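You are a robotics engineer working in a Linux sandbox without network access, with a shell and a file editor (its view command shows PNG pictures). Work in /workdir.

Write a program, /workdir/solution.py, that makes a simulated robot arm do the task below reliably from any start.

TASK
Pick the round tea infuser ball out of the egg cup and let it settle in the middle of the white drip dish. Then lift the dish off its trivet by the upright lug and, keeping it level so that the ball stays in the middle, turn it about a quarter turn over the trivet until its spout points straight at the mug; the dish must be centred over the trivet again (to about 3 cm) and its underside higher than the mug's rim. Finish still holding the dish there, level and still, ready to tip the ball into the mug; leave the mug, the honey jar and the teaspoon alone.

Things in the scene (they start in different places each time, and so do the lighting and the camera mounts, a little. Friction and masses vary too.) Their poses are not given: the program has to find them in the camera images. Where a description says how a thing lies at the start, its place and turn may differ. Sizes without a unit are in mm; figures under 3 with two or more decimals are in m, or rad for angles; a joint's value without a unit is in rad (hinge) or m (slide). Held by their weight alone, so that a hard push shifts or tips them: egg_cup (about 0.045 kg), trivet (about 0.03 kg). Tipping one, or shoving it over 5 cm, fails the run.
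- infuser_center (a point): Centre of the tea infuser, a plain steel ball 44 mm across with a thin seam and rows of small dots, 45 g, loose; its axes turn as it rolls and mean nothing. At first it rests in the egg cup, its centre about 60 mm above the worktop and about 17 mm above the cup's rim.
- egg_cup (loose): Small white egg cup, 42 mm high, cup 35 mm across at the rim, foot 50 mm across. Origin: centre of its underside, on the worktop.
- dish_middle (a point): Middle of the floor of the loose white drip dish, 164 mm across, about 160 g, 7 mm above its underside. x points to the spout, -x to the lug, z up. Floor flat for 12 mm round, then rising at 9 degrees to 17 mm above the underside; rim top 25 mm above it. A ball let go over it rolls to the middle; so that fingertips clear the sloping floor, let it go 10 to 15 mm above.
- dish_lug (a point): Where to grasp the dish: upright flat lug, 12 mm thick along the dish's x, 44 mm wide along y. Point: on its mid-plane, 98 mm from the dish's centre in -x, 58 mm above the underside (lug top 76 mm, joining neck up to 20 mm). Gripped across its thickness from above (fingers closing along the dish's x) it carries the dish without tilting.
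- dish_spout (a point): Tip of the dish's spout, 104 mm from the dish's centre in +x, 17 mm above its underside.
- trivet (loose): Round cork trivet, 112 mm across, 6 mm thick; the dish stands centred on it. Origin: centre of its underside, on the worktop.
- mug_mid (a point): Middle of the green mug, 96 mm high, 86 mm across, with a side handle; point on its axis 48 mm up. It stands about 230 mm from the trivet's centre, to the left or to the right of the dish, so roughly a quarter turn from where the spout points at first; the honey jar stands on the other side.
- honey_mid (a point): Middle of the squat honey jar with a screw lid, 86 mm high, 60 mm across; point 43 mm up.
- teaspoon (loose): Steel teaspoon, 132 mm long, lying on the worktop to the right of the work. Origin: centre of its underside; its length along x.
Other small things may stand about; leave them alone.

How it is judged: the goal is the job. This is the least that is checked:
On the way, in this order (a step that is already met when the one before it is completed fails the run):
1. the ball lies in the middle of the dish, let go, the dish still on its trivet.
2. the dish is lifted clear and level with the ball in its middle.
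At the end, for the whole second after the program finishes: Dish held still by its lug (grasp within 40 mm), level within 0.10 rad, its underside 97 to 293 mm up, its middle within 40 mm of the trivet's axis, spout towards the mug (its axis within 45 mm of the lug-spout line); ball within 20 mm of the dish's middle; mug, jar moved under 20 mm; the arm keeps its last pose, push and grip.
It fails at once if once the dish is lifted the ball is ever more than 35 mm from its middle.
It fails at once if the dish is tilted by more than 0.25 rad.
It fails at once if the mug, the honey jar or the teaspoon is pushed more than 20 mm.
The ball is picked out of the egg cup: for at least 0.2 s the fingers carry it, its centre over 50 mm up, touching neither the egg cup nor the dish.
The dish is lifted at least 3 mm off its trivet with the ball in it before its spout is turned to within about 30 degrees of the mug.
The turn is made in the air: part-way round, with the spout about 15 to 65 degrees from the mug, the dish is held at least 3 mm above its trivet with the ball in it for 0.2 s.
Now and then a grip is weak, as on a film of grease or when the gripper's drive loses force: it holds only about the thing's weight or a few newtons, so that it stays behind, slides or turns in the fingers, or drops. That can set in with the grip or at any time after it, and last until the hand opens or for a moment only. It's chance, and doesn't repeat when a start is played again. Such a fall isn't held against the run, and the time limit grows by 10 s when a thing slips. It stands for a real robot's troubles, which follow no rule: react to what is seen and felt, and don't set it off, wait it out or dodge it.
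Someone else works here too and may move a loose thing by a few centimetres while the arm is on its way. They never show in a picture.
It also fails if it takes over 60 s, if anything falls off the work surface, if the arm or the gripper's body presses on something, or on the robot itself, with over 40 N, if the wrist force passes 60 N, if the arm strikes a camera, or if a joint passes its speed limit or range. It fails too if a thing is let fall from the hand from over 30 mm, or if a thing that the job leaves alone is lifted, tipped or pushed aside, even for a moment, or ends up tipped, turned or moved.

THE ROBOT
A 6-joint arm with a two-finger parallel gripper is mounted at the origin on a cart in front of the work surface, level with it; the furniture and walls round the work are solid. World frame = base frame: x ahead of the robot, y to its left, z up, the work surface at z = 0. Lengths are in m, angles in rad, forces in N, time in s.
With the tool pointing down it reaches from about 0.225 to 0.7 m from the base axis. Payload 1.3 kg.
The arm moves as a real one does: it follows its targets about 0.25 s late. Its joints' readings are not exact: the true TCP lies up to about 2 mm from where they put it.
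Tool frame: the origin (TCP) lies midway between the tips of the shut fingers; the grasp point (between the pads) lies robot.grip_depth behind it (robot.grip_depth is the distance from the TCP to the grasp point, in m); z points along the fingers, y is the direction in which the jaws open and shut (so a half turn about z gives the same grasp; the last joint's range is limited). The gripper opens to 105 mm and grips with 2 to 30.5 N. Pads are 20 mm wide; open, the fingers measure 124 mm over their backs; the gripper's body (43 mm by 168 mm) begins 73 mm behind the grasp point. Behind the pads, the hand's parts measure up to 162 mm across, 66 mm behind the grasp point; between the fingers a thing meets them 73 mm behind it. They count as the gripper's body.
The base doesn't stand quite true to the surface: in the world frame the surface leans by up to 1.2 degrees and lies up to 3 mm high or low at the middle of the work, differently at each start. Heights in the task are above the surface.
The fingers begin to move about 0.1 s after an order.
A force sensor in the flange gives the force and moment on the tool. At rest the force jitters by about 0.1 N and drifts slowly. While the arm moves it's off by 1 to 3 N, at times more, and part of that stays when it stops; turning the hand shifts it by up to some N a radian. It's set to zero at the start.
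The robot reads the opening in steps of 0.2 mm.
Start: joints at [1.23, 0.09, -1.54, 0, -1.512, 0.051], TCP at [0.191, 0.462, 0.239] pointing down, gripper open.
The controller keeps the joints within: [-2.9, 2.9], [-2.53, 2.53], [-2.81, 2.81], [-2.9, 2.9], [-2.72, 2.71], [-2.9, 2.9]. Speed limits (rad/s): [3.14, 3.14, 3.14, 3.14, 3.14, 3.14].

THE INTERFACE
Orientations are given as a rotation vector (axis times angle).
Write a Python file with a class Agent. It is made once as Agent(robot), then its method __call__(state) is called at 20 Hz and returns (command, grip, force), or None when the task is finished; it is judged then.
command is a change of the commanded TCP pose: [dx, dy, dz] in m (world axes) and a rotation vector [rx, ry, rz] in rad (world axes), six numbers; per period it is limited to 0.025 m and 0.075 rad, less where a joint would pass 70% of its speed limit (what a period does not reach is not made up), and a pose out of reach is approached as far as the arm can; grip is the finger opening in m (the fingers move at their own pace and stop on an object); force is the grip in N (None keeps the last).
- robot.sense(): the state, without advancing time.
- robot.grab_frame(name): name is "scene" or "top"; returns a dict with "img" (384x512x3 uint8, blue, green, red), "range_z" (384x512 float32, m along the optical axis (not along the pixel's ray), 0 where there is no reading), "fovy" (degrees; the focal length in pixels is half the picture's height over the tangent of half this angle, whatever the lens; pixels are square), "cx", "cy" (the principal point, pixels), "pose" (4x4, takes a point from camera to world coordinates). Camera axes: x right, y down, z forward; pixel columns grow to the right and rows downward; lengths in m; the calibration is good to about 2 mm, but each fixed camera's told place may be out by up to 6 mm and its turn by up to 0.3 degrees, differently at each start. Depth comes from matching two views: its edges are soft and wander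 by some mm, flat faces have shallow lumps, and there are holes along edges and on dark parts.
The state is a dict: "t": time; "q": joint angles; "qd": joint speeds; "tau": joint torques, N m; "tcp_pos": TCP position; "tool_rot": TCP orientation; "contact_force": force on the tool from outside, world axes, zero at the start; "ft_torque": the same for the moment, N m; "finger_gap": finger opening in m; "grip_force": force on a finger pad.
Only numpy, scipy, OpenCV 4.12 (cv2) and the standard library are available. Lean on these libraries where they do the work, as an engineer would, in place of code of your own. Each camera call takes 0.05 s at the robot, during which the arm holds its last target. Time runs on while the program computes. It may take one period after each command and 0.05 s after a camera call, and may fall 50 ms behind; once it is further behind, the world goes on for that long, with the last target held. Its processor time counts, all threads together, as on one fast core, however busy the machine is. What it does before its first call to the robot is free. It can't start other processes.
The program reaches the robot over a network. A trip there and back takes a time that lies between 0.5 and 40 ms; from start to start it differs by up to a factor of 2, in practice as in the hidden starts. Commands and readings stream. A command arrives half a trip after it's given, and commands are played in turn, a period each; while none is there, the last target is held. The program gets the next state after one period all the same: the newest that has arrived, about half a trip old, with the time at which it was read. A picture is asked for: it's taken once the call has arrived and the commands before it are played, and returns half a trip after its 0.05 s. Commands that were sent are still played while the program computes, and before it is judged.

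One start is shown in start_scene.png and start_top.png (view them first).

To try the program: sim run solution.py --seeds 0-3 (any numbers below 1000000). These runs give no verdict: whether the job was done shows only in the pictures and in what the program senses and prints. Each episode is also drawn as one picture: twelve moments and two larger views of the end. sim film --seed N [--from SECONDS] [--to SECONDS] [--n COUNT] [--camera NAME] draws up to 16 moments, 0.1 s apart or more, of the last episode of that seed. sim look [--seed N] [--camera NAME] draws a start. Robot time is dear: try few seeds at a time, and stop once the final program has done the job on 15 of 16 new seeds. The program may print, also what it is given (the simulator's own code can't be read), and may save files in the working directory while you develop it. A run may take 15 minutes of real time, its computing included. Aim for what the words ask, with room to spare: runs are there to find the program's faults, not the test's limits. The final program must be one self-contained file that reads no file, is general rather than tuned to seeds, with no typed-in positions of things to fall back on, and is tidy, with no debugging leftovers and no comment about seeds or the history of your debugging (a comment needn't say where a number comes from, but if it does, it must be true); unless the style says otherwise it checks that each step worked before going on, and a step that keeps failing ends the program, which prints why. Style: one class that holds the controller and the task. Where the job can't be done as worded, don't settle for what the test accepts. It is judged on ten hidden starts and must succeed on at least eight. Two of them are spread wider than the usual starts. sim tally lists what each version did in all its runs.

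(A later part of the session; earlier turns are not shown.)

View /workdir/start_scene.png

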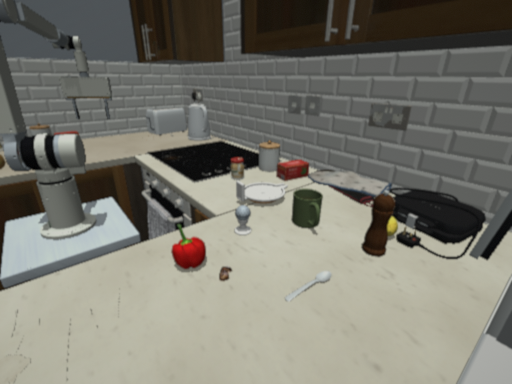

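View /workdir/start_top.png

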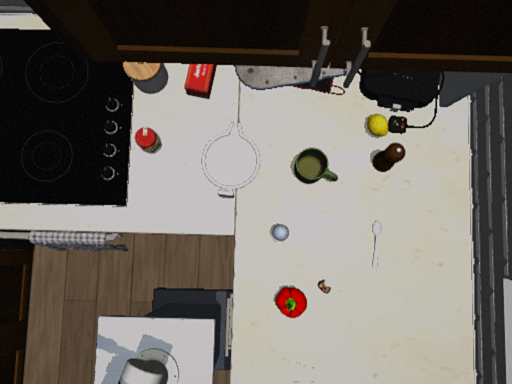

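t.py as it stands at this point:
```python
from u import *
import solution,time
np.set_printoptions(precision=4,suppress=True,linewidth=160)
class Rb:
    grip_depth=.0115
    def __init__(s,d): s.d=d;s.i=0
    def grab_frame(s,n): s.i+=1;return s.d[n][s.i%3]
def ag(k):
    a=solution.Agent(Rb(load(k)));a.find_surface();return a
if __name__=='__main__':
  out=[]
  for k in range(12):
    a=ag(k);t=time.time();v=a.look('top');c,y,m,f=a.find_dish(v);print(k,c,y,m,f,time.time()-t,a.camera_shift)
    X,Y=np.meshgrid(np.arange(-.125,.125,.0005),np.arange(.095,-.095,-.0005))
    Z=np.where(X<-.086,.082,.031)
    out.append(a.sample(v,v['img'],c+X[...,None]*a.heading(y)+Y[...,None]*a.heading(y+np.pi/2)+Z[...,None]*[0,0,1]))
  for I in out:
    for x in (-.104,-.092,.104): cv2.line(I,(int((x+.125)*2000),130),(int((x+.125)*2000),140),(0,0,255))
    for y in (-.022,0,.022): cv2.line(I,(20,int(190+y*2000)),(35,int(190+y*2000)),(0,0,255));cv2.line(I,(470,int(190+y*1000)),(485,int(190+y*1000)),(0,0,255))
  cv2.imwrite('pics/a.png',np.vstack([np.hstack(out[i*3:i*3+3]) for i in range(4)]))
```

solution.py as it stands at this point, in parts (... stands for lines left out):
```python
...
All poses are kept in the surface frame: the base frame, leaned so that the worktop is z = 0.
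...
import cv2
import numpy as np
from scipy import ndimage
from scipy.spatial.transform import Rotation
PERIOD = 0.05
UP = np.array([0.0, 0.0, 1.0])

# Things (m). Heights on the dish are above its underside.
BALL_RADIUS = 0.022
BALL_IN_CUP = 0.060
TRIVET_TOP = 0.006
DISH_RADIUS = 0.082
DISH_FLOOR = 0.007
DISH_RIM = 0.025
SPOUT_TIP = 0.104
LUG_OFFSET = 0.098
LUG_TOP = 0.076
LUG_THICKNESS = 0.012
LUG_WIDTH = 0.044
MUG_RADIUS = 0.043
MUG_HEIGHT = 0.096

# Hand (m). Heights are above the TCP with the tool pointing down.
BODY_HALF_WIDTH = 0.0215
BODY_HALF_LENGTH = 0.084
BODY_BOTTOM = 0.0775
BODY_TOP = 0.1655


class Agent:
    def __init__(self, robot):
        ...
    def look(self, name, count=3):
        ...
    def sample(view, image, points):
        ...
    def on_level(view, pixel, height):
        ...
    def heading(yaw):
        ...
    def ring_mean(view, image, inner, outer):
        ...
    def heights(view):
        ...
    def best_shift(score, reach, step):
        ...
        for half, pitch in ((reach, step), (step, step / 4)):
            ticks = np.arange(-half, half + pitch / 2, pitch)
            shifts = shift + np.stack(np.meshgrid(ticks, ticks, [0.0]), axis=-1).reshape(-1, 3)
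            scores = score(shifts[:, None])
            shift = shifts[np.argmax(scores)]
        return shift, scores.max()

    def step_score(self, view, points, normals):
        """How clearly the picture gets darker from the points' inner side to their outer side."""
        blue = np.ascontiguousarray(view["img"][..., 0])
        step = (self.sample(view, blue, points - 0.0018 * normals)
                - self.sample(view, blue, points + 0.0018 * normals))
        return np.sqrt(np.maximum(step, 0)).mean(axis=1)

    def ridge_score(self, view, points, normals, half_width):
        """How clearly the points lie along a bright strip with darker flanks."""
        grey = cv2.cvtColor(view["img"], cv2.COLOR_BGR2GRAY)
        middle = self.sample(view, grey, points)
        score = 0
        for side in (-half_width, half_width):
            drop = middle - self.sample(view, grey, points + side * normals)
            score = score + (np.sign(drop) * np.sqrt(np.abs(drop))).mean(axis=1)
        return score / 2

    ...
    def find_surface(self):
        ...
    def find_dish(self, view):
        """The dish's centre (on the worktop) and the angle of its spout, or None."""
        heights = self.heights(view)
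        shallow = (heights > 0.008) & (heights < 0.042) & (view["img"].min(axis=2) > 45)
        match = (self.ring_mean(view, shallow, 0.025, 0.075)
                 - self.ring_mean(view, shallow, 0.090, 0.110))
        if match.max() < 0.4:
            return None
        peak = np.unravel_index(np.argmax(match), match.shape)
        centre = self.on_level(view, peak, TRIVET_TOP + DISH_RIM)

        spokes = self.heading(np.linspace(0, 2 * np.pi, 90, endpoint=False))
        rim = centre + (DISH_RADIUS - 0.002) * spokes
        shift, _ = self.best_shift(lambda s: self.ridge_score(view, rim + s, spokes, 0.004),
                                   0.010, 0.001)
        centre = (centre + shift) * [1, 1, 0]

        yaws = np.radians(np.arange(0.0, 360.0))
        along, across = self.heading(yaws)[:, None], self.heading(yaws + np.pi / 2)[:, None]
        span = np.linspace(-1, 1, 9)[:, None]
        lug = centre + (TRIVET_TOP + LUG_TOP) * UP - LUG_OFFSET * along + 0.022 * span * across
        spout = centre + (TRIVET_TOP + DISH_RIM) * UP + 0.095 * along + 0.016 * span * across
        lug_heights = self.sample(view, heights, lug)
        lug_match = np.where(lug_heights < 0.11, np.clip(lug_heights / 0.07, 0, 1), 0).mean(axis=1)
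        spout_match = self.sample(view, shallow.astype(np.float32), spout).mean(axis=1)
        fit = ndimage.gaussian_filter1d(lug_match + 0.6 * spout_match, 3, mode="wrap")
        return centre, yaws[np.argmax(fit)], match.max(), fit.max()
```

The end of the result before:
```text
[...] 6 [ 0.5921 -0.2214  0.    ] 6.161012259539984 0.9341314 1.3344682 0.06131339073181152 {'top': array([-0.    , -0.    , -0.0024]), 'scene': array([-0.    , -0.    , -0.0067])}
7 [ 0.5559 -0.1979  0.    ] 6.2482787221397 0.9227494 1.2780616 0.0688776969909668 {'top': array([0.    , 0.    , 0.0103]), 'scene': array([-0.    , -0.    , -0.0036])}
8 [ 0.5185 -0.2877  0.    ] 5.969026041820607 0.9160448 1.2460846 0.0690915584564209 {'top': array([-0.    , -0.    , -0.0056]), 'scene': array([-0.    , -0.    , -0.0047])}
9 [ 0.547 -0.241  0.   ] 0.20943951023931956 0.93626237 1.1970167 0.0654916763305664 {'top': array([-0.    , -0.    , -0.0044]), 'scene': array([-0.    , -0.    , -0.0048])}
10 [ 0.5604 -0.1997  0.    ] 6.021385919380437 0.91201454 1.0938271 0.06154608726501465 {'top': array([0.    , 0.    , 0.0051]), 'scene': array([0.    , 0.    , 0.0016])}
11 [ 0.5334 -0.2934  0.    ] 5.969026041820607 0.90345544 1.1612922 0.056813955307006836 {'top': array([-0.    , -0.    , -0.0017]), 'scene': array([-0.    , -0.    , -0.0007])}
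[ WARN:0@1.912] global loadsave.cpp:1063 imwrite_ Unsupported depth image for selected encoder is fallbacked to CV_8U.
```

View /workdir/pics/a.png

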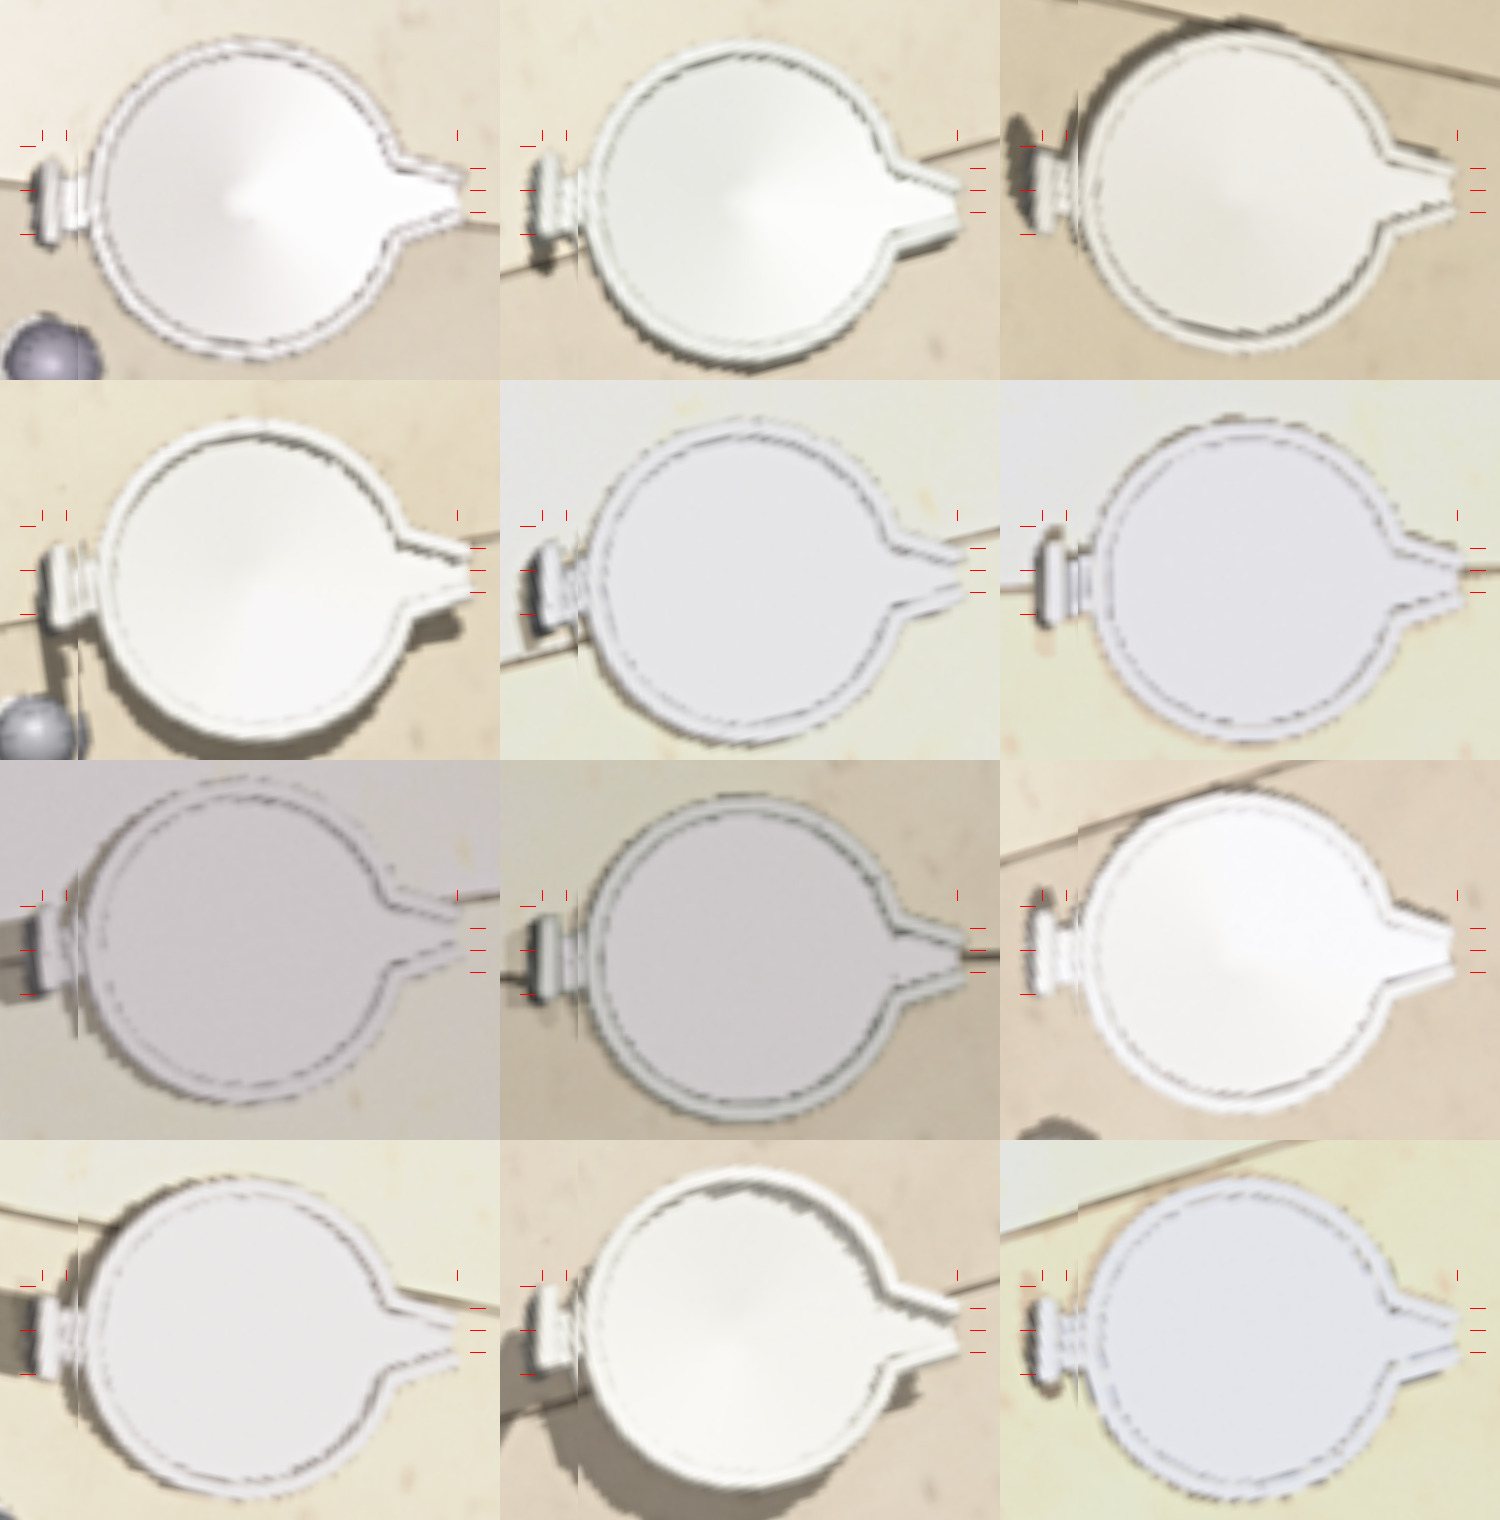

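```bash
cd /workdir; python3 - <<'E'
s=open('solution.py').read()
s=s.replace('''rim = centre + (DISH_RADIUS - 0.002) * spokes''','''rim = centre + RIM_RADIUS * spokes''')
s=s.replace("DISH_RADIUS = 0.082\n","DISH_RADIUS = 0.082\nRIM_RADIUS = 0.077  # middle of the rim's flat top\n")
s=s.replace("SPOUT_TIP = 0.104\n","SPOUT_WALL = ((0.079, 0.0185), (0.101, 0.0105))  # x, y of a spout wall's ends\n")
s=s.replace('''        return centre, yaws[np.argmax(fit)], match.max(), fit.max()
''','''        if fit.max() < 0.7:
            return None

        near = (np.argmax(fit) + np.arange(-7, 8)) % len(yaws)
        along, across = along[near], across[near]
        x, y = np.linspace(*SPOUT_WALL, 10).T[..., None]
        walls = centre + (TRIVET_TOP + DISH_RIM) * UP + x * along
        sharpness = sum(self.ridge_score(view, walls + side * y * across, across, 0.004)
                        for side in (-1, 1))
        return centre, yaws[near[np.argmax(sharpness)]]

    def find_ball(self, view, dish):
        """The ball's centre, whether it is in the cup, in the dish or on the worktop, or None."""
        dish_centre, dish_yaw = dish
        lug = dish_centre - LUG_OFFSET * self.heading(dish_yaw)
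        heights, img = self.heights(view), view["img"]
        grey = (np.ptp(img, axis=2) < 0.3 * img.max(axis=2)) & (img.max(axis=2) > 30)
        raised = np.clip(heights, 0, 0.1)
        top = self.ring_mean(view, raised, 0, 0.012)
        bump = top - self.ring_mean(view, raised, 0.030, 0.038)
        bump[(self.ring_mean(view, grey, 0, 0.016) < 0.8) | (top < 0.032) | (top > 0.092)] = 0
        peaks = np.argwhere((bump > 0.018) & (bump == cv2.dilate(bump, np.ones((11, 11)))))

        spokes = self.heading(np.linspace(0, 2 * np.pi, 48, endpoint=False))
        found, best = None, BALL_OUTLINE
        for peak in map(tuple, peaks):
            centre = self.on_level(view, peak, top[peak] - BALL_RADIUS + 0.003)
            if (np.linalg.norm((centre - lug)[:2]) < 0.02
                    or np.linalg.norm(centre - dish_centre) > 0.45):
                continue
            from_dish = np.linalg.norm((centre - dish_centre)[:2])
            if from_dish < DISH_RADIUS:
                slope = np.tan(np.radians(9)) * max(from_dish - 0.012, 0)
                height = TRIVET_TOP + DISH_FLOOR + slope + BALL_RADIUS
            else:
                height = BALL_IN_CUP if centre[2] > 0.042 else BALL_RADIUS
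            centre = self.on_level(view, peak, height)
            outline = centre + BALL_RADIUS * spokes
            shift, score = self.best_shift(lambda s: self.step_score(view, outline + s, -spokes),
                                           0.010, 0.001)
            self.dbg.append((centre + shift, top[peak], bump[peak], score))
            if score > best:
                found, best = centre + shift, score
        return found

    def find_mug(self, view, dish_centre):
        """The mug's axis on the worktop, or None."""
        blue, green, red = cv2.split(view["img"])
        is_green = (green > 0.95 * red) & (green > 1.25 * blue) & (green > 12) & (green < 170)
        filled = ndimage.binary_fill_holes(ndimage.binary_closing(is_green, iterations=2))
        match = cv2.GaussianBlur(self.ring_mean(view, filled, 0, MUG_RADIUS + 0.005), (0, 0), 1)
        distance = np.linalg.norm(view["rays"][..., :2] * view["eye"][2] / -view["rays"][..., 2:]
                                  + view["eye"][:2] - dish_centre[:2], axis=2)
        match[(distance < 0.12) | (distance > 0.38)] = 0
        self.dbg.append(match.max()); self.filled = filled
        if match.max() < 0.55:
            return None
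        peak = np.unravel_index(np.argmax(match), match.shape)
        return self.on_level(view, peak, MUG_HEIGHT / 2) * [1, 1, 0]
''')
s=s.replace("MUG_HEIGHT = 0.096\n","MUG_HEIGHT = 0.096\nBALL_OUTLINE = 2.0  # least outline score that counts as the ball\n")
open('solution.py','w').write(s)
E
cat > t2.py <<'E'
from t import *
out=[];o2=[]
for k in range(12):
    a=ag(k);a.dbg=[];t=time.time();v=a.look('top');c,y=a.find_dish(v);b=a.find_ball(v,(c,y));m=a.find_mug(v,c);print(k,c,round(y,2),b,m,round(time.time()-t,2),np.linalg.norm(m-c),np.linalg.norm((b-c)[:2]));print('   ',a.dbg)
    X,Y=np.meshgrid(np.arange(-.125,.125,.0005),np.arange(.095,-.095,-.0005))
    Z=np.where(X<-.086,.082,.031)
    I=a.sample(v,v['img'],c+X[...,None]*a.heading(y)+Y[...,None]*a.heading(y+np.pi/2)+Z[...,None]*[0,0,1]).astype('u1')
    for x in (-.104,-.092,.104): cv2.line(I,(int((x+.125)*2000),130),(int((x+.125)*2000),140),(0,0,255))
    for y in (-.022,0,.022): cv2.line(I,(20,int(190+y*2000)),(35,int(190+y*2000)),(0,0,255));cv2.line(I,(470,int(190+y*1000)),(485,int(190+y*1000)),(0,0,255))
    X,Y=np.meshgrid(np.arange(-95,95),np.arange(-95,95));G=np.dstack([X,-Y,0*X])
    B=a.sample(v,v['img'],b+G*.0004).astype('u1');cv2.circle(B,(95,95),55,(0,0,255))
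    M=a.sample(v,v['img'],m+[0,0,.096]+G*.0008).astype('u1');cv2.circle(M,(95,95),54,(0,0,255))
    out.append(np.hstack([I,np.vstack([B,M])]))
cv2.imwrite('pics/a.png',np.vstack([np.hstack(out[i*3:i*3+3]) for i in range(4)]))
E
python3 t2.py
```

View /workdir/pics/a.png

```text
0 [ 0.5281 -0.2106  0.    ] 0.12 [ 0.4395 -0.3034  0.06  ] [ 0.5701 -0.4193  0.    ] 0.16 0.21284810359819534 0.1282198675022007
    [(array([ 0.825 , -0.4324,  0.06  ]), np.float32(0.09123851), np.float32(0.018188737), np.float32(3.0267012)), (array([ 0.8086, -0.391 ,  0.06  ]), np.float32(0.09028979), np.float32(0.027347118), np.float32(3.3177986)), (array([0.8152, 0.0018, 0.06  ]), np.float32(0.08833992), np.float32(0.03362828), np.float32(3.799311)), (array([ 0.817 , -0.5042,  0.06  ]), np.float32(0.08408281), np.float32(0.048295196), np.float32(3.610588)), (array([ 0.8227, -0.2408,  0.022 ]), np.float32(0.0442815), np.float32(0.01822045), np.float32(2.230623)), (array([0.7843, 0.0466, 0.06  ]), np.float32(0.08806266), np.float32(0.04016116), np.float32(3.3654478)), (array([ 0.4395, -0.3034,  0.06  ]), np.float32(0.07754577), np.float32(0.07106256), np.float32(7.483696)), np.float32(0.9374544)]
1 [ 0.5654 -0.2033  0.    ] 6.0 [ 0.4112 -0.3108  0.06  ] [ 0.5176 -0.4269  0.    ] 0.14 0.2286390518395831 0.1879304166969524
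    [(array([0.8165, 0.0053, 0.06  ]), np.float32(0.091029294), np.float32(0.038299143), np.float32(1.2232119)), (array([ 0.8271, -0.2385,  0.022 ]), np.float32(0.048690096), np.float32(0.02283612), np.float32(2.396311)), (array([ 0.8069, -0.4266,  0.06  ]), np.float32(0.091144346), np.float32(0.048485782), np.float32(3.6806033)), (array([ 0.7951, -0.5155,  0.06  ]), np.float32(0.0883879), np.float32(0.05971709), np.float32(2.118283)), (array([0.7894, 0.0494, 0.06  ]), np.float32(0.08581692), np.float32(0.03414337), np.float32(3.1798751)), (array([ 0.4112, -0.3108,  0.06  ]), np.float32(0.076075055), np.float32(0.07300508), np.float32(5.236819)), np.float32(0.96015817)]
2 [ 0.5603 -0.2802  0.    ] 0.21 [ 0.3962 -0.2338  0.06  ] [ 0.5313 -0.0263  0.    ] 0.14 0.2555946813603905 0.17054728936631547
    [(array([ 0.8006, -0.4118,  0.06  ]), np.float32(0.09146684), np.float32(0.037665848), np.float32(3.7297344)), (array([ 0.8128, -0.4962,  0.06  ]), np.float32(0.090886496), np.float32(0.052248977), np.float32(3.8079393)), (array([0.8017, 0.0176, 0.06  ]), np.float32(0.08344593), np.float32(0.030399024), np.float32(3.1550796)), (array([ 0.3962, -0.2338,  0.06  ]), np.float32(0.07637635), np.float32(0.073879965), np.float32(5.9462337)), np.float32(0.96842694)]
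3 [ 0.5743 -0.2064  0.    ] 6.14 [ 0.4531 -0.2662  0.06  ] [ 0.5687 -0.4201  0.    ] 0.17 0.2137214242726692 0.13516814799203017
    [(array([ 0.8094, -0.4173,  0.06  ]), np.float32(0.089038976), np.float32(0.04012782), np.float32(4.040733)), (array([ 0.8259, -0.4954,  0.06  ]), np.float32(0.091430455), np.float32(0.05884215), np.float32(3.7224448)), (array([ 0.8128, -0.4102,  0.06  ]), np.float32(0.091377854), np.float32(0.044113755), np.float32(3.2735908)), (array([0.7888, 0.0467, 0.06  ]), np.float32(0.091339506), np.float32(0.040587906), np.float32(3.597431)), (array([ 0.5963, -0.4625,  0.022 ]), np.float32(0.03970674), np.float32(0.025107142), np.float32(1.9502687)), (array([ 0.4531, -0.2662,  0.06  ]), np.float32(0.07875477), np.float32(0.07696352), np.float32(6.1482983)), np.float32(0.9576591)]
4 [ 0.6022 -0.1989  0.    ] 6.06 [ 0.4768 -0.2961  0.06  ] [0.6693 0.05   0.    ] 0.15 0.2577488781138698 0.15870225447058667
    [(array([ 0.8499, -0.2009,  0.06  ]), np.float32(0.08248826), np.float32(0.024847291), np.float32(1.2783949)), (array([ 0.8003, -0.4117,  0.06  ]), np.float32(0.09176907), np.float32(0.037470862), np.float32(3.6383781)), (array([ 0.8069, -0.4981,  0.06  ]), np.float32(0.09106655), np.float32(0.055286124), np.float32(4.1091084)), (array([0.786 , 0.0173, 0.06  ]), np.float32(0.08951124), np.float32(0.03562786), np.float32(1.9100585)), (array([0.7801, 0.0516, 0.06  ]), np.float32(0.085157536), np.float32(0.03510125), np.float32(3.793045)), (array([ 0.4768, -0.2961,  0.06  ]), np.float32(0.07248027), np.float32(0.070399374), np.float32(7.120188)), np.float32(0.9552896)]
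5 [ 0.527  -0.2104  0.    ] 6.25 [ 0.4017 -0.3371  0.06  ] [ 0.5314 -0.4245  0.    ] 0.15 0.2141758011258056 0.17822129261265077
    [(array([ 0.8222, -0.4287,  0.06  ]), np.float32(0.090337925), np.float32(0.03224413), np.float32(3.2564137)), (array([ 0.8087, -0.4948,  0.06  ]), np.float32(0.087933876), np.float32(0.050452955), np.float32(3.851921)), (array([ 0.8018, -0.4194,  0.06  ]), np.float32(0.09112182), np.float32(0.04481557), np.float32(3.9367695)), (array([0.8026, 0.0073, 0.06  ]), np.float32(0.08321543), np.float32(0.029864147), np.float32(3.7033749)), (array([ 0.8185, -0.239 ,  0.022 ]), np.float32(0.04597789), np.float32(0.018354002), np.float32(2.8792427)), (array([0.7824, 0.0467, 0.06  ]), np.float32(0.090237595), np.float32(0.036433958), np.float32(3.9326627)), (array([ 0.4017, -0.3371,  0.06  ]), np.float32(0.07500125), np.float32(0.07130312), np.float32(7.5347314)), np.float32(0.93710124)]
6 [ 0.5901 -0.2169  0.    ] 6.2 [ 0.4341 -0.283   0.06  ] [ 0.5563 -0.4238  0.    ] 0.19 0.20967156991088098 0.1693867463596334
    [(array([ 0.8247, -0.4932,  0.06  ]), np.float32(0.088299684), np.float32(0.047549296), np.float32(3.0954924)), (array([0.7944, 0.0257, 0.06  ]), np.float32(0.08230727), np.float32(0.027510397), np.float32(1.2891744)), (array([ 0.8263, -0.2267,  0.022 ]), np.float32(0.04425229), np.float32(0.018558891), np.float32(2.600201)), (array([ 0.8079, -0.4169,  0.06  ]), np.float32(0.09095748), np.float32(0.047737297), np.float32(3.4049022)), (array([0.783 , 0.0716, 0.06  ]), np.float32(0.07754619), np.float32(0.029736578), np.float32(1.8758539)), (array([0.7843, 0.0482, 0.06  ]), np.float32(0.0797781), np.float32(0.028050542), np.float32(2.6164417)), (array([ 0.5885, -0.6022,  0.06  ]), np.float32(0.08912622), np.float32(0.051993396), np.float32(3.8986378)), (array([ 0.5868, -0.4301,  0.022 ]), np.float32(0.054476924), np.float32(0.04065836), np.float32(3.366731)), (array([ 0.5596, -0.4854,  0.022 ]), np.float32(0.038717125), np.float32(0.026592232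), np.float32(3.1595118)), (array([ 0.5551, -0.4711,  0.022 ]), np.float32(0.052807823), np.float32(0.036398128), np.float32(3.6370392)), (array([ 0.5099, -0.4027,  0.022 ]), np.float32(0.04125171), np.float32(0.032223124), np.float32(2.810973)), (array([ 0.4341, -0.283 ,  0.06  ]), np.float32(0.07169415), np.float32(0.07041745), np.float32(5.982488)), np.float32(0.879301)]
7 [ 0.5539 -0.2022  0.    ] 6.25 [ 0.4708 -0.3369  0.06  ] [ 0.5678 -0.4115  0.    ] 0.15 0.20977086227580605 0.15826188129380298
    [(array([ 0.8143, -0.4008,  0.06  ]), np.float32(0.088148326), np.float32(0.02628243), np.float32(2.7155626)), (array([0.8162, 0.0131, 0.06  ]), np.float32(0.08475786), np.float32(0.034047645), np.float32(3.2743218)), (array([ 0.8143, -0.5049,  0.06  ]), np.float32(0.0899768), np.float32(0.05720549), np.float32(2.491971)), (array([0.7981, 0.0657, 0.06  ]), np.float32(0.07582637), np.float32(0.029802386), np.float32(2.3169324)), (array([ 0.5883, -0.4853,  0.022 ]), np.float32(0.039078325), np.float32(0.027932335), np.float32(1.2854464)), (array([ 0.5605, -0.3697,  0.022 ]), np.float32(0.033505224), np.float32(0.024243679), np.float32(1.8563404)), (array([ 0.4708, -0.3369,  0.06  ]), np.float32(0.07218347), np.float32(0.07037325), np.float32(5.8338056)), np.float32(0.94342357)]
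8 [ 0.5133 -0.2875  0.    ] 5.97 [ 0.3918 -0.3737  0.06  ] [ 0.6114 -0.0438  0.    ] 0.16 0.26273890101211467 0.14896611392755704
    [(array([ 0.8196, -0.4266,  0.06  ]), np.float32(0.08984107), np.float32(0.020478599), np.float32(3.190017)), (array([ 0.8137, -0.495 ,  0.06  ]), np.float32(0.088580385), np.float32(0.055117518), np.float32(3.6827087)), (array([ 0.8026, -0.4165,  0.06  ]), np.float32(0.0909598), np.float32(0.048682027), np.float32(3.6935627)), (array([0.7825, 0.0499, 0.06  ]), np.float32(0.08609863), np.float32(0.037440963), np.float32(2.9673336)), (array([ 0.6517, -0.0328,  0.022 ]), np.float32(0.05635685), np.float32(0.042068202), np.float32(2.8724277)), (array([ 0.629, -0.006,  0.022]), np.float32(0.046035826), np.float32(0.03298527), np.float32(2.380359)), (array([ 0.6262, -0.0059,  0.022 ]), np.float32(0.044622544), np.float32(0.032790367), np.float32(2.3203695)), (array([ 0.5711, -0.0922,  0.022 ]), np.float32(0.034722637), np.float32(0.020744137), np.float32(2.9924924)), (array([ 0.5843, -0.0556,  0.022 ]), np.float32(0.04664121), np.float32(0.03195951), np.float32(3.430816)), (array([ 0.3918, -0.3737,  0.06  ]), np.float32(0.07416064), np.float32(0.07127815), np.float32(6.2996025)), np.float32(0.9374701)]
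9 [ 0.5447 -0.246   0.    ] 0.21 [ 0.4423 -0.3789  0.06  ] [ 0.554  -0.4583  0.    ] 0.16 0.21252647279279874 0.16778873840405265
    [(array([ 0.8113, -0.4119,  0.06  ]), np.float32(0.08936687), np.float32(0.04401788), np.float32(3.7066905)), (array([0.8174, 0.0092, 0.06  ]), np.float32(0.08670392), np.float32(0.034186147), np.float32(3.7011092)), (array([ 0.8388, -0.2223,  0.022 ]), np.float32(0.046662882), np.float32(0.022443483), np.float32(3.1863482)), (array([ 0.8277, -0.5135,  0.06  ]), np.float32(0.089333646), np.float32(0.05565032), np.float32(3.1972046)), (array([ 0.8256, -0.3003,  0.022 ]), np.float32(0.052977283), np.float32(0.018215954), np.float32(3.5096273)), (array([0.7907, 0.0549, 0.06  ]), np.float32(0.07814851), np.float32(0.029352125), np.float32(2.266682)), (array([ 0.4423, -0.3789,  0.06  ]), np.float32(0.07485538), np.float32(0.07316573), np.float32(7.166059)), np.float32(0.94852006)]
10 [ 0.5579 -0.1972  0.    ] 6.02 [ 0.4452 -0.3413  0.06  ] [0.6329 0.0466 0.    ] 0.18 0.25511508898008256 0.1829512386392368
    [(array([ 0.8579, -0.2081,  0.06  ]), np.float32(0.08311959), np.float32(0.020571299), np.float32(2.5033164)), (array([0.8068, 0.0071, 0.06  ]), np.float32(0.086203136), np.float32(0.034725193), np.float32(3.2444112)), (array([ 0.799 , -0.3961,  0.06  ]), np.float32(0.09106996), np.float32(0.038457397), np.float32(3.4641466)), (array([ 0.8222, -0.5026,  0.06  ]), np.float32(0.090887934), np.float32(0.05164763), np.float32(3.5044146)), (array([ 0.8153, -0.2382,  0.022 ]), np.float32(0.044199172), np.float32(0.020387989), np.float32(2.4423888)), (array([0.7778, 0.0533, 0.06  ]), np.float32(0.07727713), np.float32(0.028622039), np.float32(3.2142365)), (array([ 0.4452, -0.3413,  0.06  ]), np.float32(0.075391695), np.float32(0.07128142), np.float32(6.329493)), np.float32(0.9561785)]
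11 [ 0.5289 -0.2964  0.    ] 5.97 [ 0.3493 -0.4154  0.06  ] [ 0.4844 -0.5114  0.    ] 0.17 0.21956711896809103 0.2153901849716523
    [(array([ 0.8228, -0.4358,  0.06  ]), np.float32(0.09130227), np.float32(0.023499697), np.float32(2.9920673)), (array([ 0.8285, -0.5108,  0.06  ]), np.float32(0.087520234), np.float32(0.047506172), np.float32(3.7033691)), (array([ 0.8062, -0.4142,  0.06  ]), np.float32(0.08962625), np.float32(0.036522415), np.float32(3.1616676)), (array([ 0.8268, -0.0045,  0.06  ]), np.float32(0.075058065), np.float32(0.026987903), np.float32(3.3758552)), (array([ 0.8278, -0.3511,  0.022 ]), np.float32(0.05420857), np.float32(0.01936565), np.float32(2.9810746)), (array([0.7835, 0.0478, 0.06  ]), np.float32(0.07898273), np.float32(0.032800313), np.float32(3.6436615)), (array([ 0.3493, -0.4154,  0.06  ]), np.float32(0.0760399), np.float32(0.07293402), np.float32(7.876068)), np.float32(0.94849765)]
```

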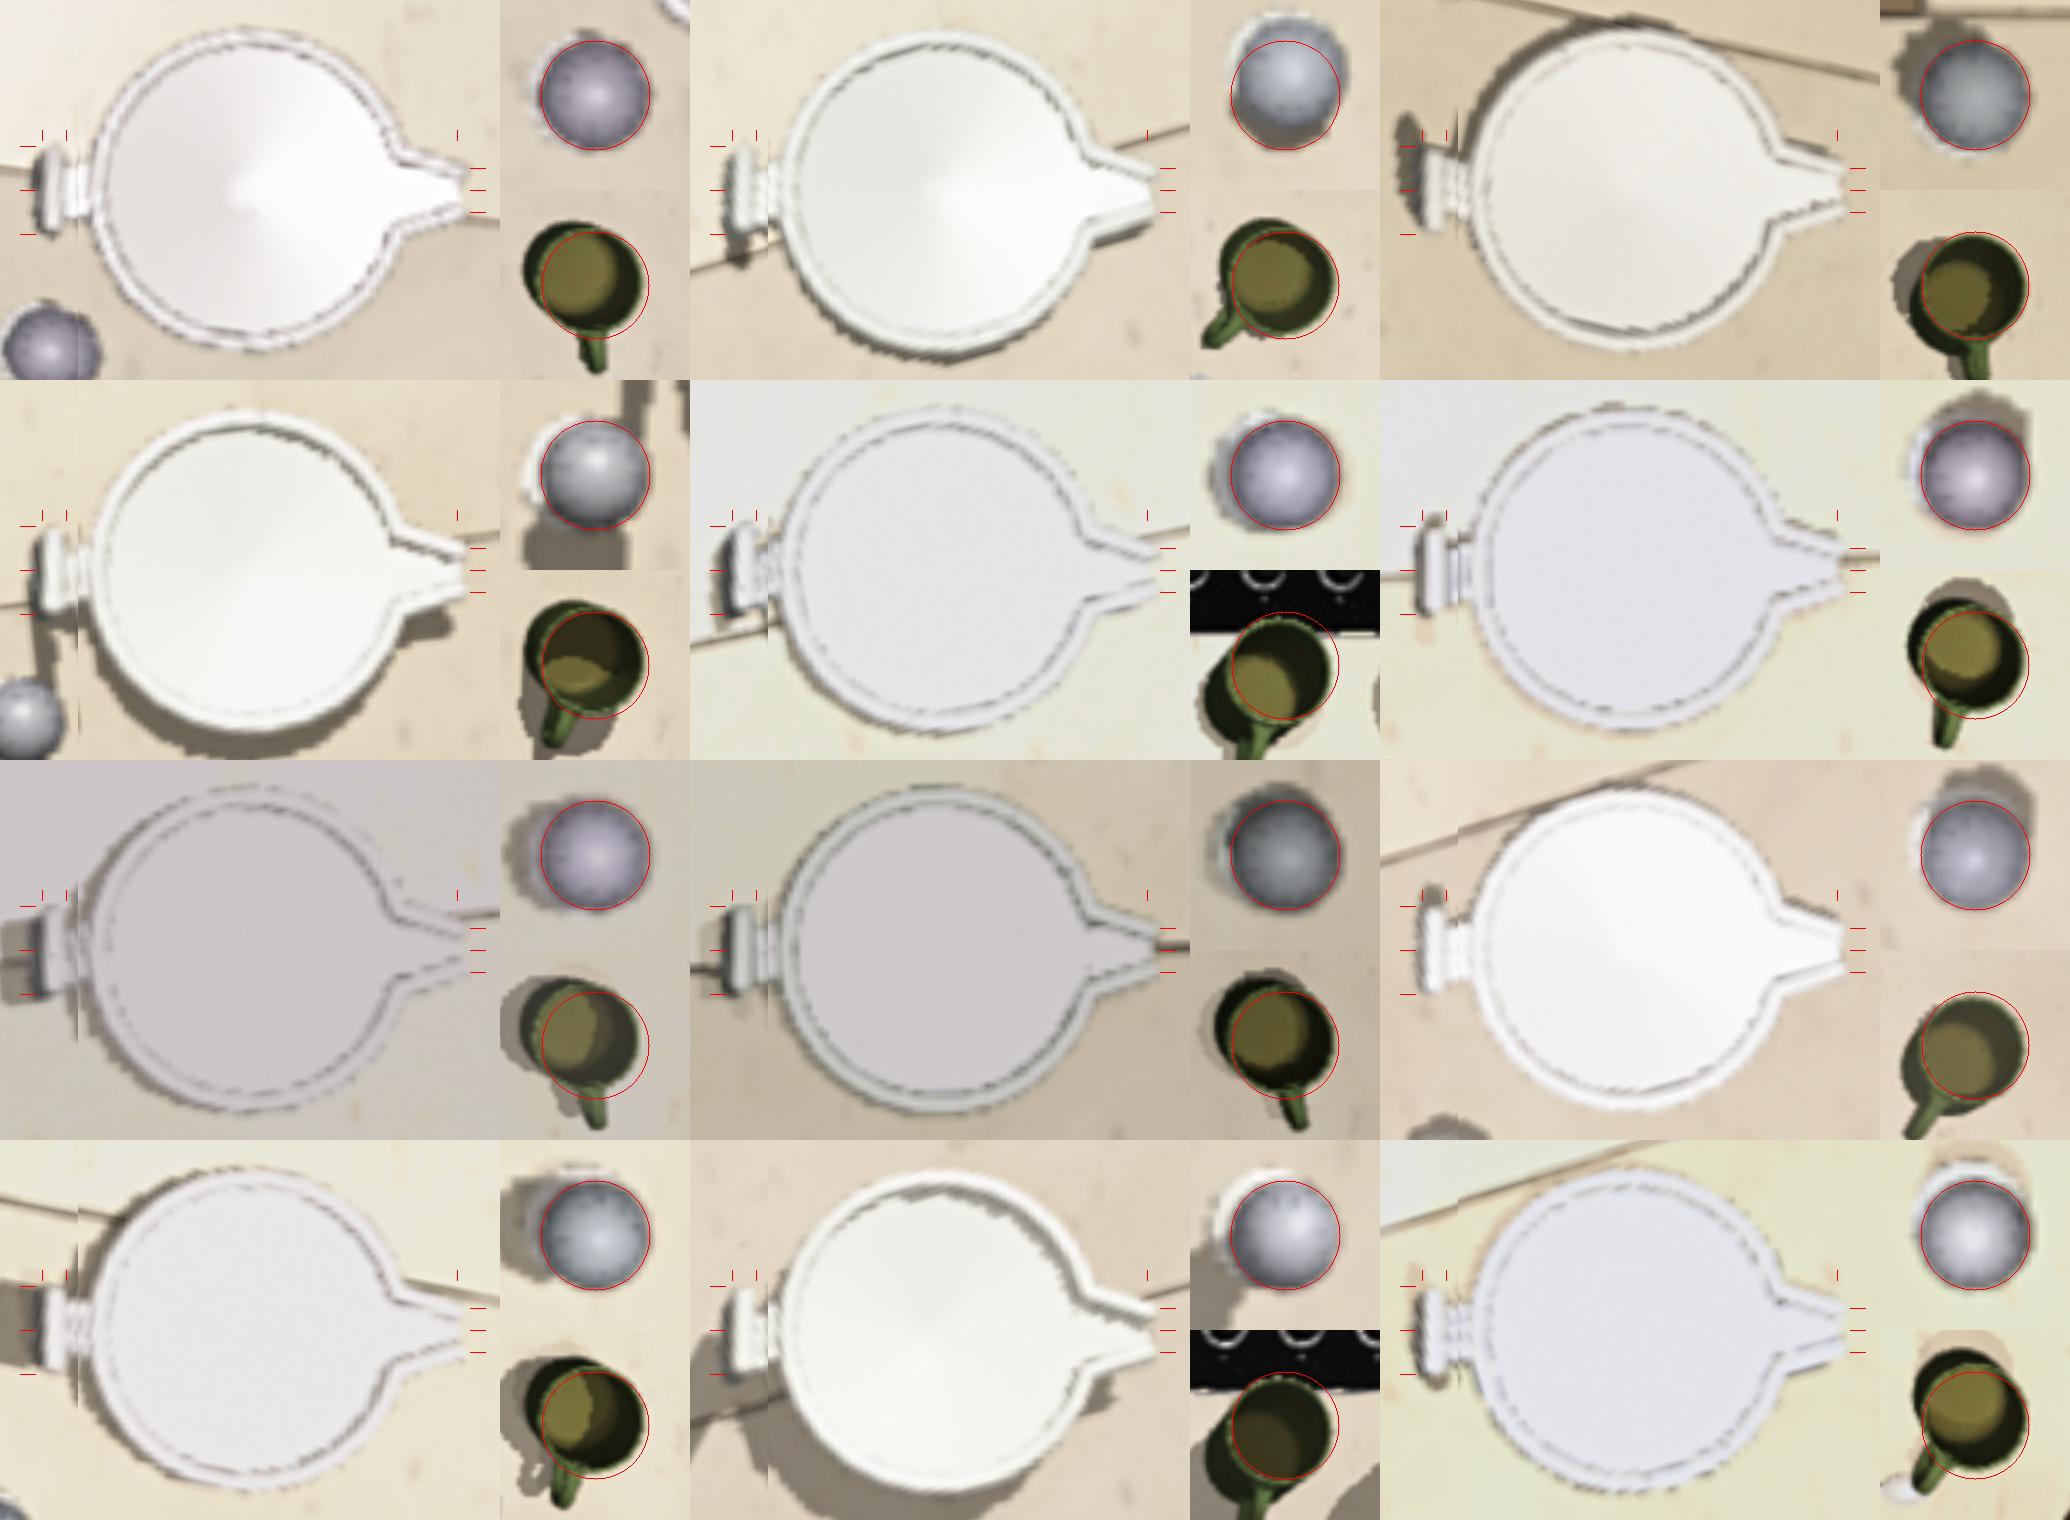

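```bash
cd /workdir; python3 - <<'E'
s=open('solution.py').read()
a=s.index('    def step_score');b=s.index('    def ridge_score')
s=s[:a]+'''    def step_score(self, view, image, points, normals):
        """How clearly an image falls from the points' inner side to their outer side."""
        step = (self.sample(view, image, points - 0.0018 * normals)
                - self.sample(view, image, points + 0.0018 * normals))
        return np.sqrt(np.maximum(step, 0)).mean(axis=1)

'''+s[b:]
a=s.index('        heights, img = self.heights(view), view["img"]');b=s.index('        spokes = self.heading(np.linspace(0, 2 * np.pi, 48')
s=s[:a]+'''        heights = self.heights(view)
        blue, green, red = cv2.split(view["img"])
        # Steel is bluer than the worktop, in the light and in shadow alike.
        blueness = 600 * (blue - np.maximum(red, green)) / (blue + green + red + 30)
        blueness -= np.median(blueness[np.abs(heights) < 0.005])
        steel = (self.ring_mean(view, blueness, 0, 0.016) > 0) & (red > 35)
        raised = np.clip(heights, 0, 0.1)
        top = self.ring_mean(view, raised, 0, 0.012)
        bump = top - self.ring_mean(view, raised, 0.030, 0.038)
        bump[~steel | (top < 0.030) | (top > 0.088) | (bump < 0.4 * top)] = 0
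        peaks = np.argwhere((bump > 0) & (bump == cv2.dilate(bump, np.ones((11, 11)))))

'''+s[b:]
s=s.replace('''            shift, score = self.best_shift(lambda s: self.step_score(view, outline + s, -spokes),
                                           0.010, 0.001)
            self.dbg.append((centre + shift, top[peak], bump[peak], score))
''','''            shift, score = self.best_shift(
                lambda s: self.step_score(view, red, outline + s, -spokes)
                + self.step_score(view, blueness, outline + s, spokes)
                + self.step_score(view, blue, outline - 0.004 * spokes + s, spokes), 0.010, 0.001)
            self.dbg.append(np.r_[centre + shift, top[peak], bump[peak], score, self.ring_mean(view, blueness, 0, 0.016)[peak]])
''')
open('solution.py','w').write(s)
s=open('t2.py').read().replace("print('   ',a.dbg)","print(np.array(a.dbg[:-1]))").replace("out.append(np.hstack([I,np.vstack([B,M])]))","out.append(cv2.resize(B,None,fx=2,fy=2))").replace("out[i*3:i*3+3]) for i in range(4)","out[i*4:i*4+4]) for i in range(3)")
open('t2.py','w').write(s)
E
python3 t2.py
```

View /workdir/pics/a.png

```text
0 [ 0.5281 -0.2106  0.    ] 0.12 [ 0.4393 -0.3031  0.06  ] [ 0.5701 -0.4193  0.    ] 0.24 0.21284810359819534 0.12821223344002194
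[[ 0.8155 -0.5042  0.06    0.0841  0.0483  8.0365  6.7582]
 [ 0.8063 -0.4243  0.06    0.0866  0.0409  6.7815 10.2405]
 [ 0.8182 -0.2533  0.022   0.0443  0.0182  7.2024 20.3971]
 [ 0.7796  0.0653  0.06    0.0871  0.0398  7.341   3.7416]
 [ 0.4393 -0.3031  0.06    0.0775  0.0711 17.8861 35.1204]]
1 [ 0.5654 -0.2033  0.    ] 6.0 [ 0.4135 -0.3033  0.06  ] [ 0.5176 -0.4269  0.    ] 0.25 0.2286390518395831 0.18186028907706014
[[ 0.8056  0.0107  0.06    0.0878  0.0368  7.0187 10.1272]
 [ 0.8218 -0.2507  0.022   0.0487  0.0228  7.1177 16.0168]
 [ 0.8129 -0.4266  0.06    0.0865  0.0483  6.4993  2.8924]
 [ 0.8154 -0.5007  0.06    0.0877  0.0586  6.4843  1.2356]
 [ 0.4135 -0.3033  0.06    0.0761  0.073  15.9399 37.1789]]
2 [ 0.5603 -0.2802  0.    ] 0.21 [ 0.3957 -0.2341  0.06  ] [ 0.5313 -0.0263  0.    ] 0.2 0.2555946813603905 0.1709608399262244
[[ 0.8109 -0.4961  0.06    0.0868  0.0508  7.7666  6.7671]
 [ 0.8067 -0.4115  0.06    0.0876  0.0462  6.4726  6.3623]
 [ 0.3957 -0.2341  0.06    0.0764  0.0739 17.2466 41.5209]]
3 [ 0.5743 -0.2064  0.    ] 6.14 [ 0.4531 -0.2657  0.06  ] [ 0.5687 -0.4201  0.    ] 0.22 0.2137214242726692 0.13494778578353564
[[ 0.8166 -0.4964  0.06    0.0859  0.0523  7.6059  3.6957]
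 [ 0.8154 -0.4195  0.06    0.0871  0.047   7.058   3.0065]
 [ 0.7875  0.0425  0.06    0.0872  0.0395  8.4026 15.0243]
 [ 0.4531 -0.2657  0.06    0.0788  0.077  17.0135 36.4144]]
4 [ 0.6022 -0.1989  0.    ] 6.06 [ 0.4763 -0.2959  0.06  ] [0.6693 0.05   0.    ] 0.22 0.2577488781138698 0.15894501711172754
[[ 0.8092 -0.3932  0.06    0.0874  0.0395  7.1269 10.1212]
 [ 0.8125 -0.2507  0.022   0.0421  0.0169  7.0012  6.3998]
 [ 0.7929  0.0149  0.06    0.0819  0.0328  7.4173  0.1464]
 [ 0.4763 -0.2959  0.06    0.0725  0.0704 18.6918 30.1323]]
5 [ 0.527  -0.2104  0.    ] 6.25 [ 0.4012 -0.3371  0.06  ] [ 0.5314 -0.4245  0.    ] 0.21 0.2141758011258056 0.1785732761451746
[[ 0.8083 -0.4893  0.06    0.0794  0.0374  9.9128  1.7531]
 [ 0.8058 -0.4266  0.06    0.0875  0.044   7.0156 11.1506]
 [ 0.8145 -0.2519  0.022   0.0449  0.0183  7.4898 15.5606]
 [ 0.4012 -0.3371  0.06    0.075   0.0713 17.8941 26.8789]]
6 [ 0.5901 -0.2169  0.    ] 6.2 [ 0.4336 -0.2833  0.06  ] [ 0.5563 -0.4238  0.    ] 0.21 0.20967156991088098 0.16994467074928885
[[ 0.8149 -0.4894  0.06    0.0876  0.0464  9.8087  2.0676]
 [ 0.82   -0.2487  0.022   0.0443  0.0186  6.1188  3.2111]
 [ 0.8088 -0.415   0.06    0.0878  0.0438  5.6292  4.4667]
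 [ 0.4336 -0.2833  0.06    0.0717  0.0704 15.7135 29.1148]]
7 [ 0.5539 -0.2022  0.    ] 6.25 [ 0.4708 -0.3369  0.06  ] [ 0.5678 -0.4115  0.    ] 0.25 0.20977086227580605 0.15826188129380298
[[ 0.8055  0.0161  0.06    0.0848  0.034   8.1783  7.8012]
 [ 0.8315 -0.2334  0.022   0.0412  0.0167  6.7561 17.2508]
 [ 0.8139 -0.4381  0.06    0.0855  0.0466  9.0759  4.6353]
 [ 0.8178 -0.5045  0.06    0.0837  0.0527  6.0702  4.4784]
 [ 0.4708 -0.3369  0.06    0.0722  0.0704 16.2222 35.5693]]
8 [ 0.5133 -0.2875  0.    ] 5.97 [ 0.3915 -0.3737  0.06  ] [ 0.6114 -0.0438  0.    ] 0.22 0.26273890101211467 0.14917003945573007
[[ 0.8093 -0.4917  0.06    0.0868  0.0539  8.7734  4.7901]
 [ 0.8069 -0.4214  0.06    0.0853  0.0453  7.1832  6.4594]
 [ 0.7814  0.0399  0.06    0.0854  0.0366  8.3606  1.6406]
 [ 0.3915 -0.3737  0.06    0.0742  0.0713 16.4737 44.8754]]
9 [ 0.5447 -0.246   0.    ] 0.21 [ 0.4418 -0.3789  0.06  ] [ 0.554  -0.4583  0.    ] 0.21 0.21252647279279874 0.1680944426388528
[[ 0.813  -0.4194  0.06    0.0851  0.0418  6.3125 21.1245]
 [ 0.8308 -0.2333  0.022   0.0467  0.0224  7.0085 10.302 ]
 [ 0.817  -0.4956  0.06    0.0846  0.0503  6.7046  0.199 ]
 [ 0.4418 -0.3789  0.06    0.0749  0.0732 18.5479 33.3257]]
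10 [ 0.5579 -0.1972  0.    ] 6.02 [ 0.4452 -0.3413  0.06  ] [0.6329 0.0466 0.    ] 0.27 0.25511508898008256 0.1829512386392368
[[ 0.7971  0.0099  0.06    0.0862  0.0347  7.7252  0.0012]
 [ 0.8057 -0.4963  0.06    0.0849  0.0468  7.8687  5.5753]
 [ 0.8073 -0.3943  0.06    0.0878  0.0414  6.4036 27.574 ]
 [ 0.8108 -0.2517  0.022   0.0442  0.0204  7.3779 16.3922]
 [ 0.6917  0.0828  0.022   0.0411  0.0218  5.0841  1.5417]
 [ 0.6205  0.1123  0.022   0.0353  0.0203  5.7957  0.7681]
 [ 0.4452 -0.3413  0.06    0.0754  0.0713 17.5715 37.3902]]
11 [ 0.5289 -0.2964  0.    ] 5.97 [ 0.3491 -0.4154  0.06  ] [ 0.4844 -0.5114  0.    ] 0.19 0.21956711896809103 0.2155985946592748
[[ 0.8125 -0.5021  0.06    0.0856  0.0441  7.3986  2.959 ]
 [ 0.8076 -0.4243  0.06    0.0864  0.0442  6.5692 23.9433]
 [ 0.3491 -0.4154  0.06    0.076   0.0729 18.7664 32.6087]]
```

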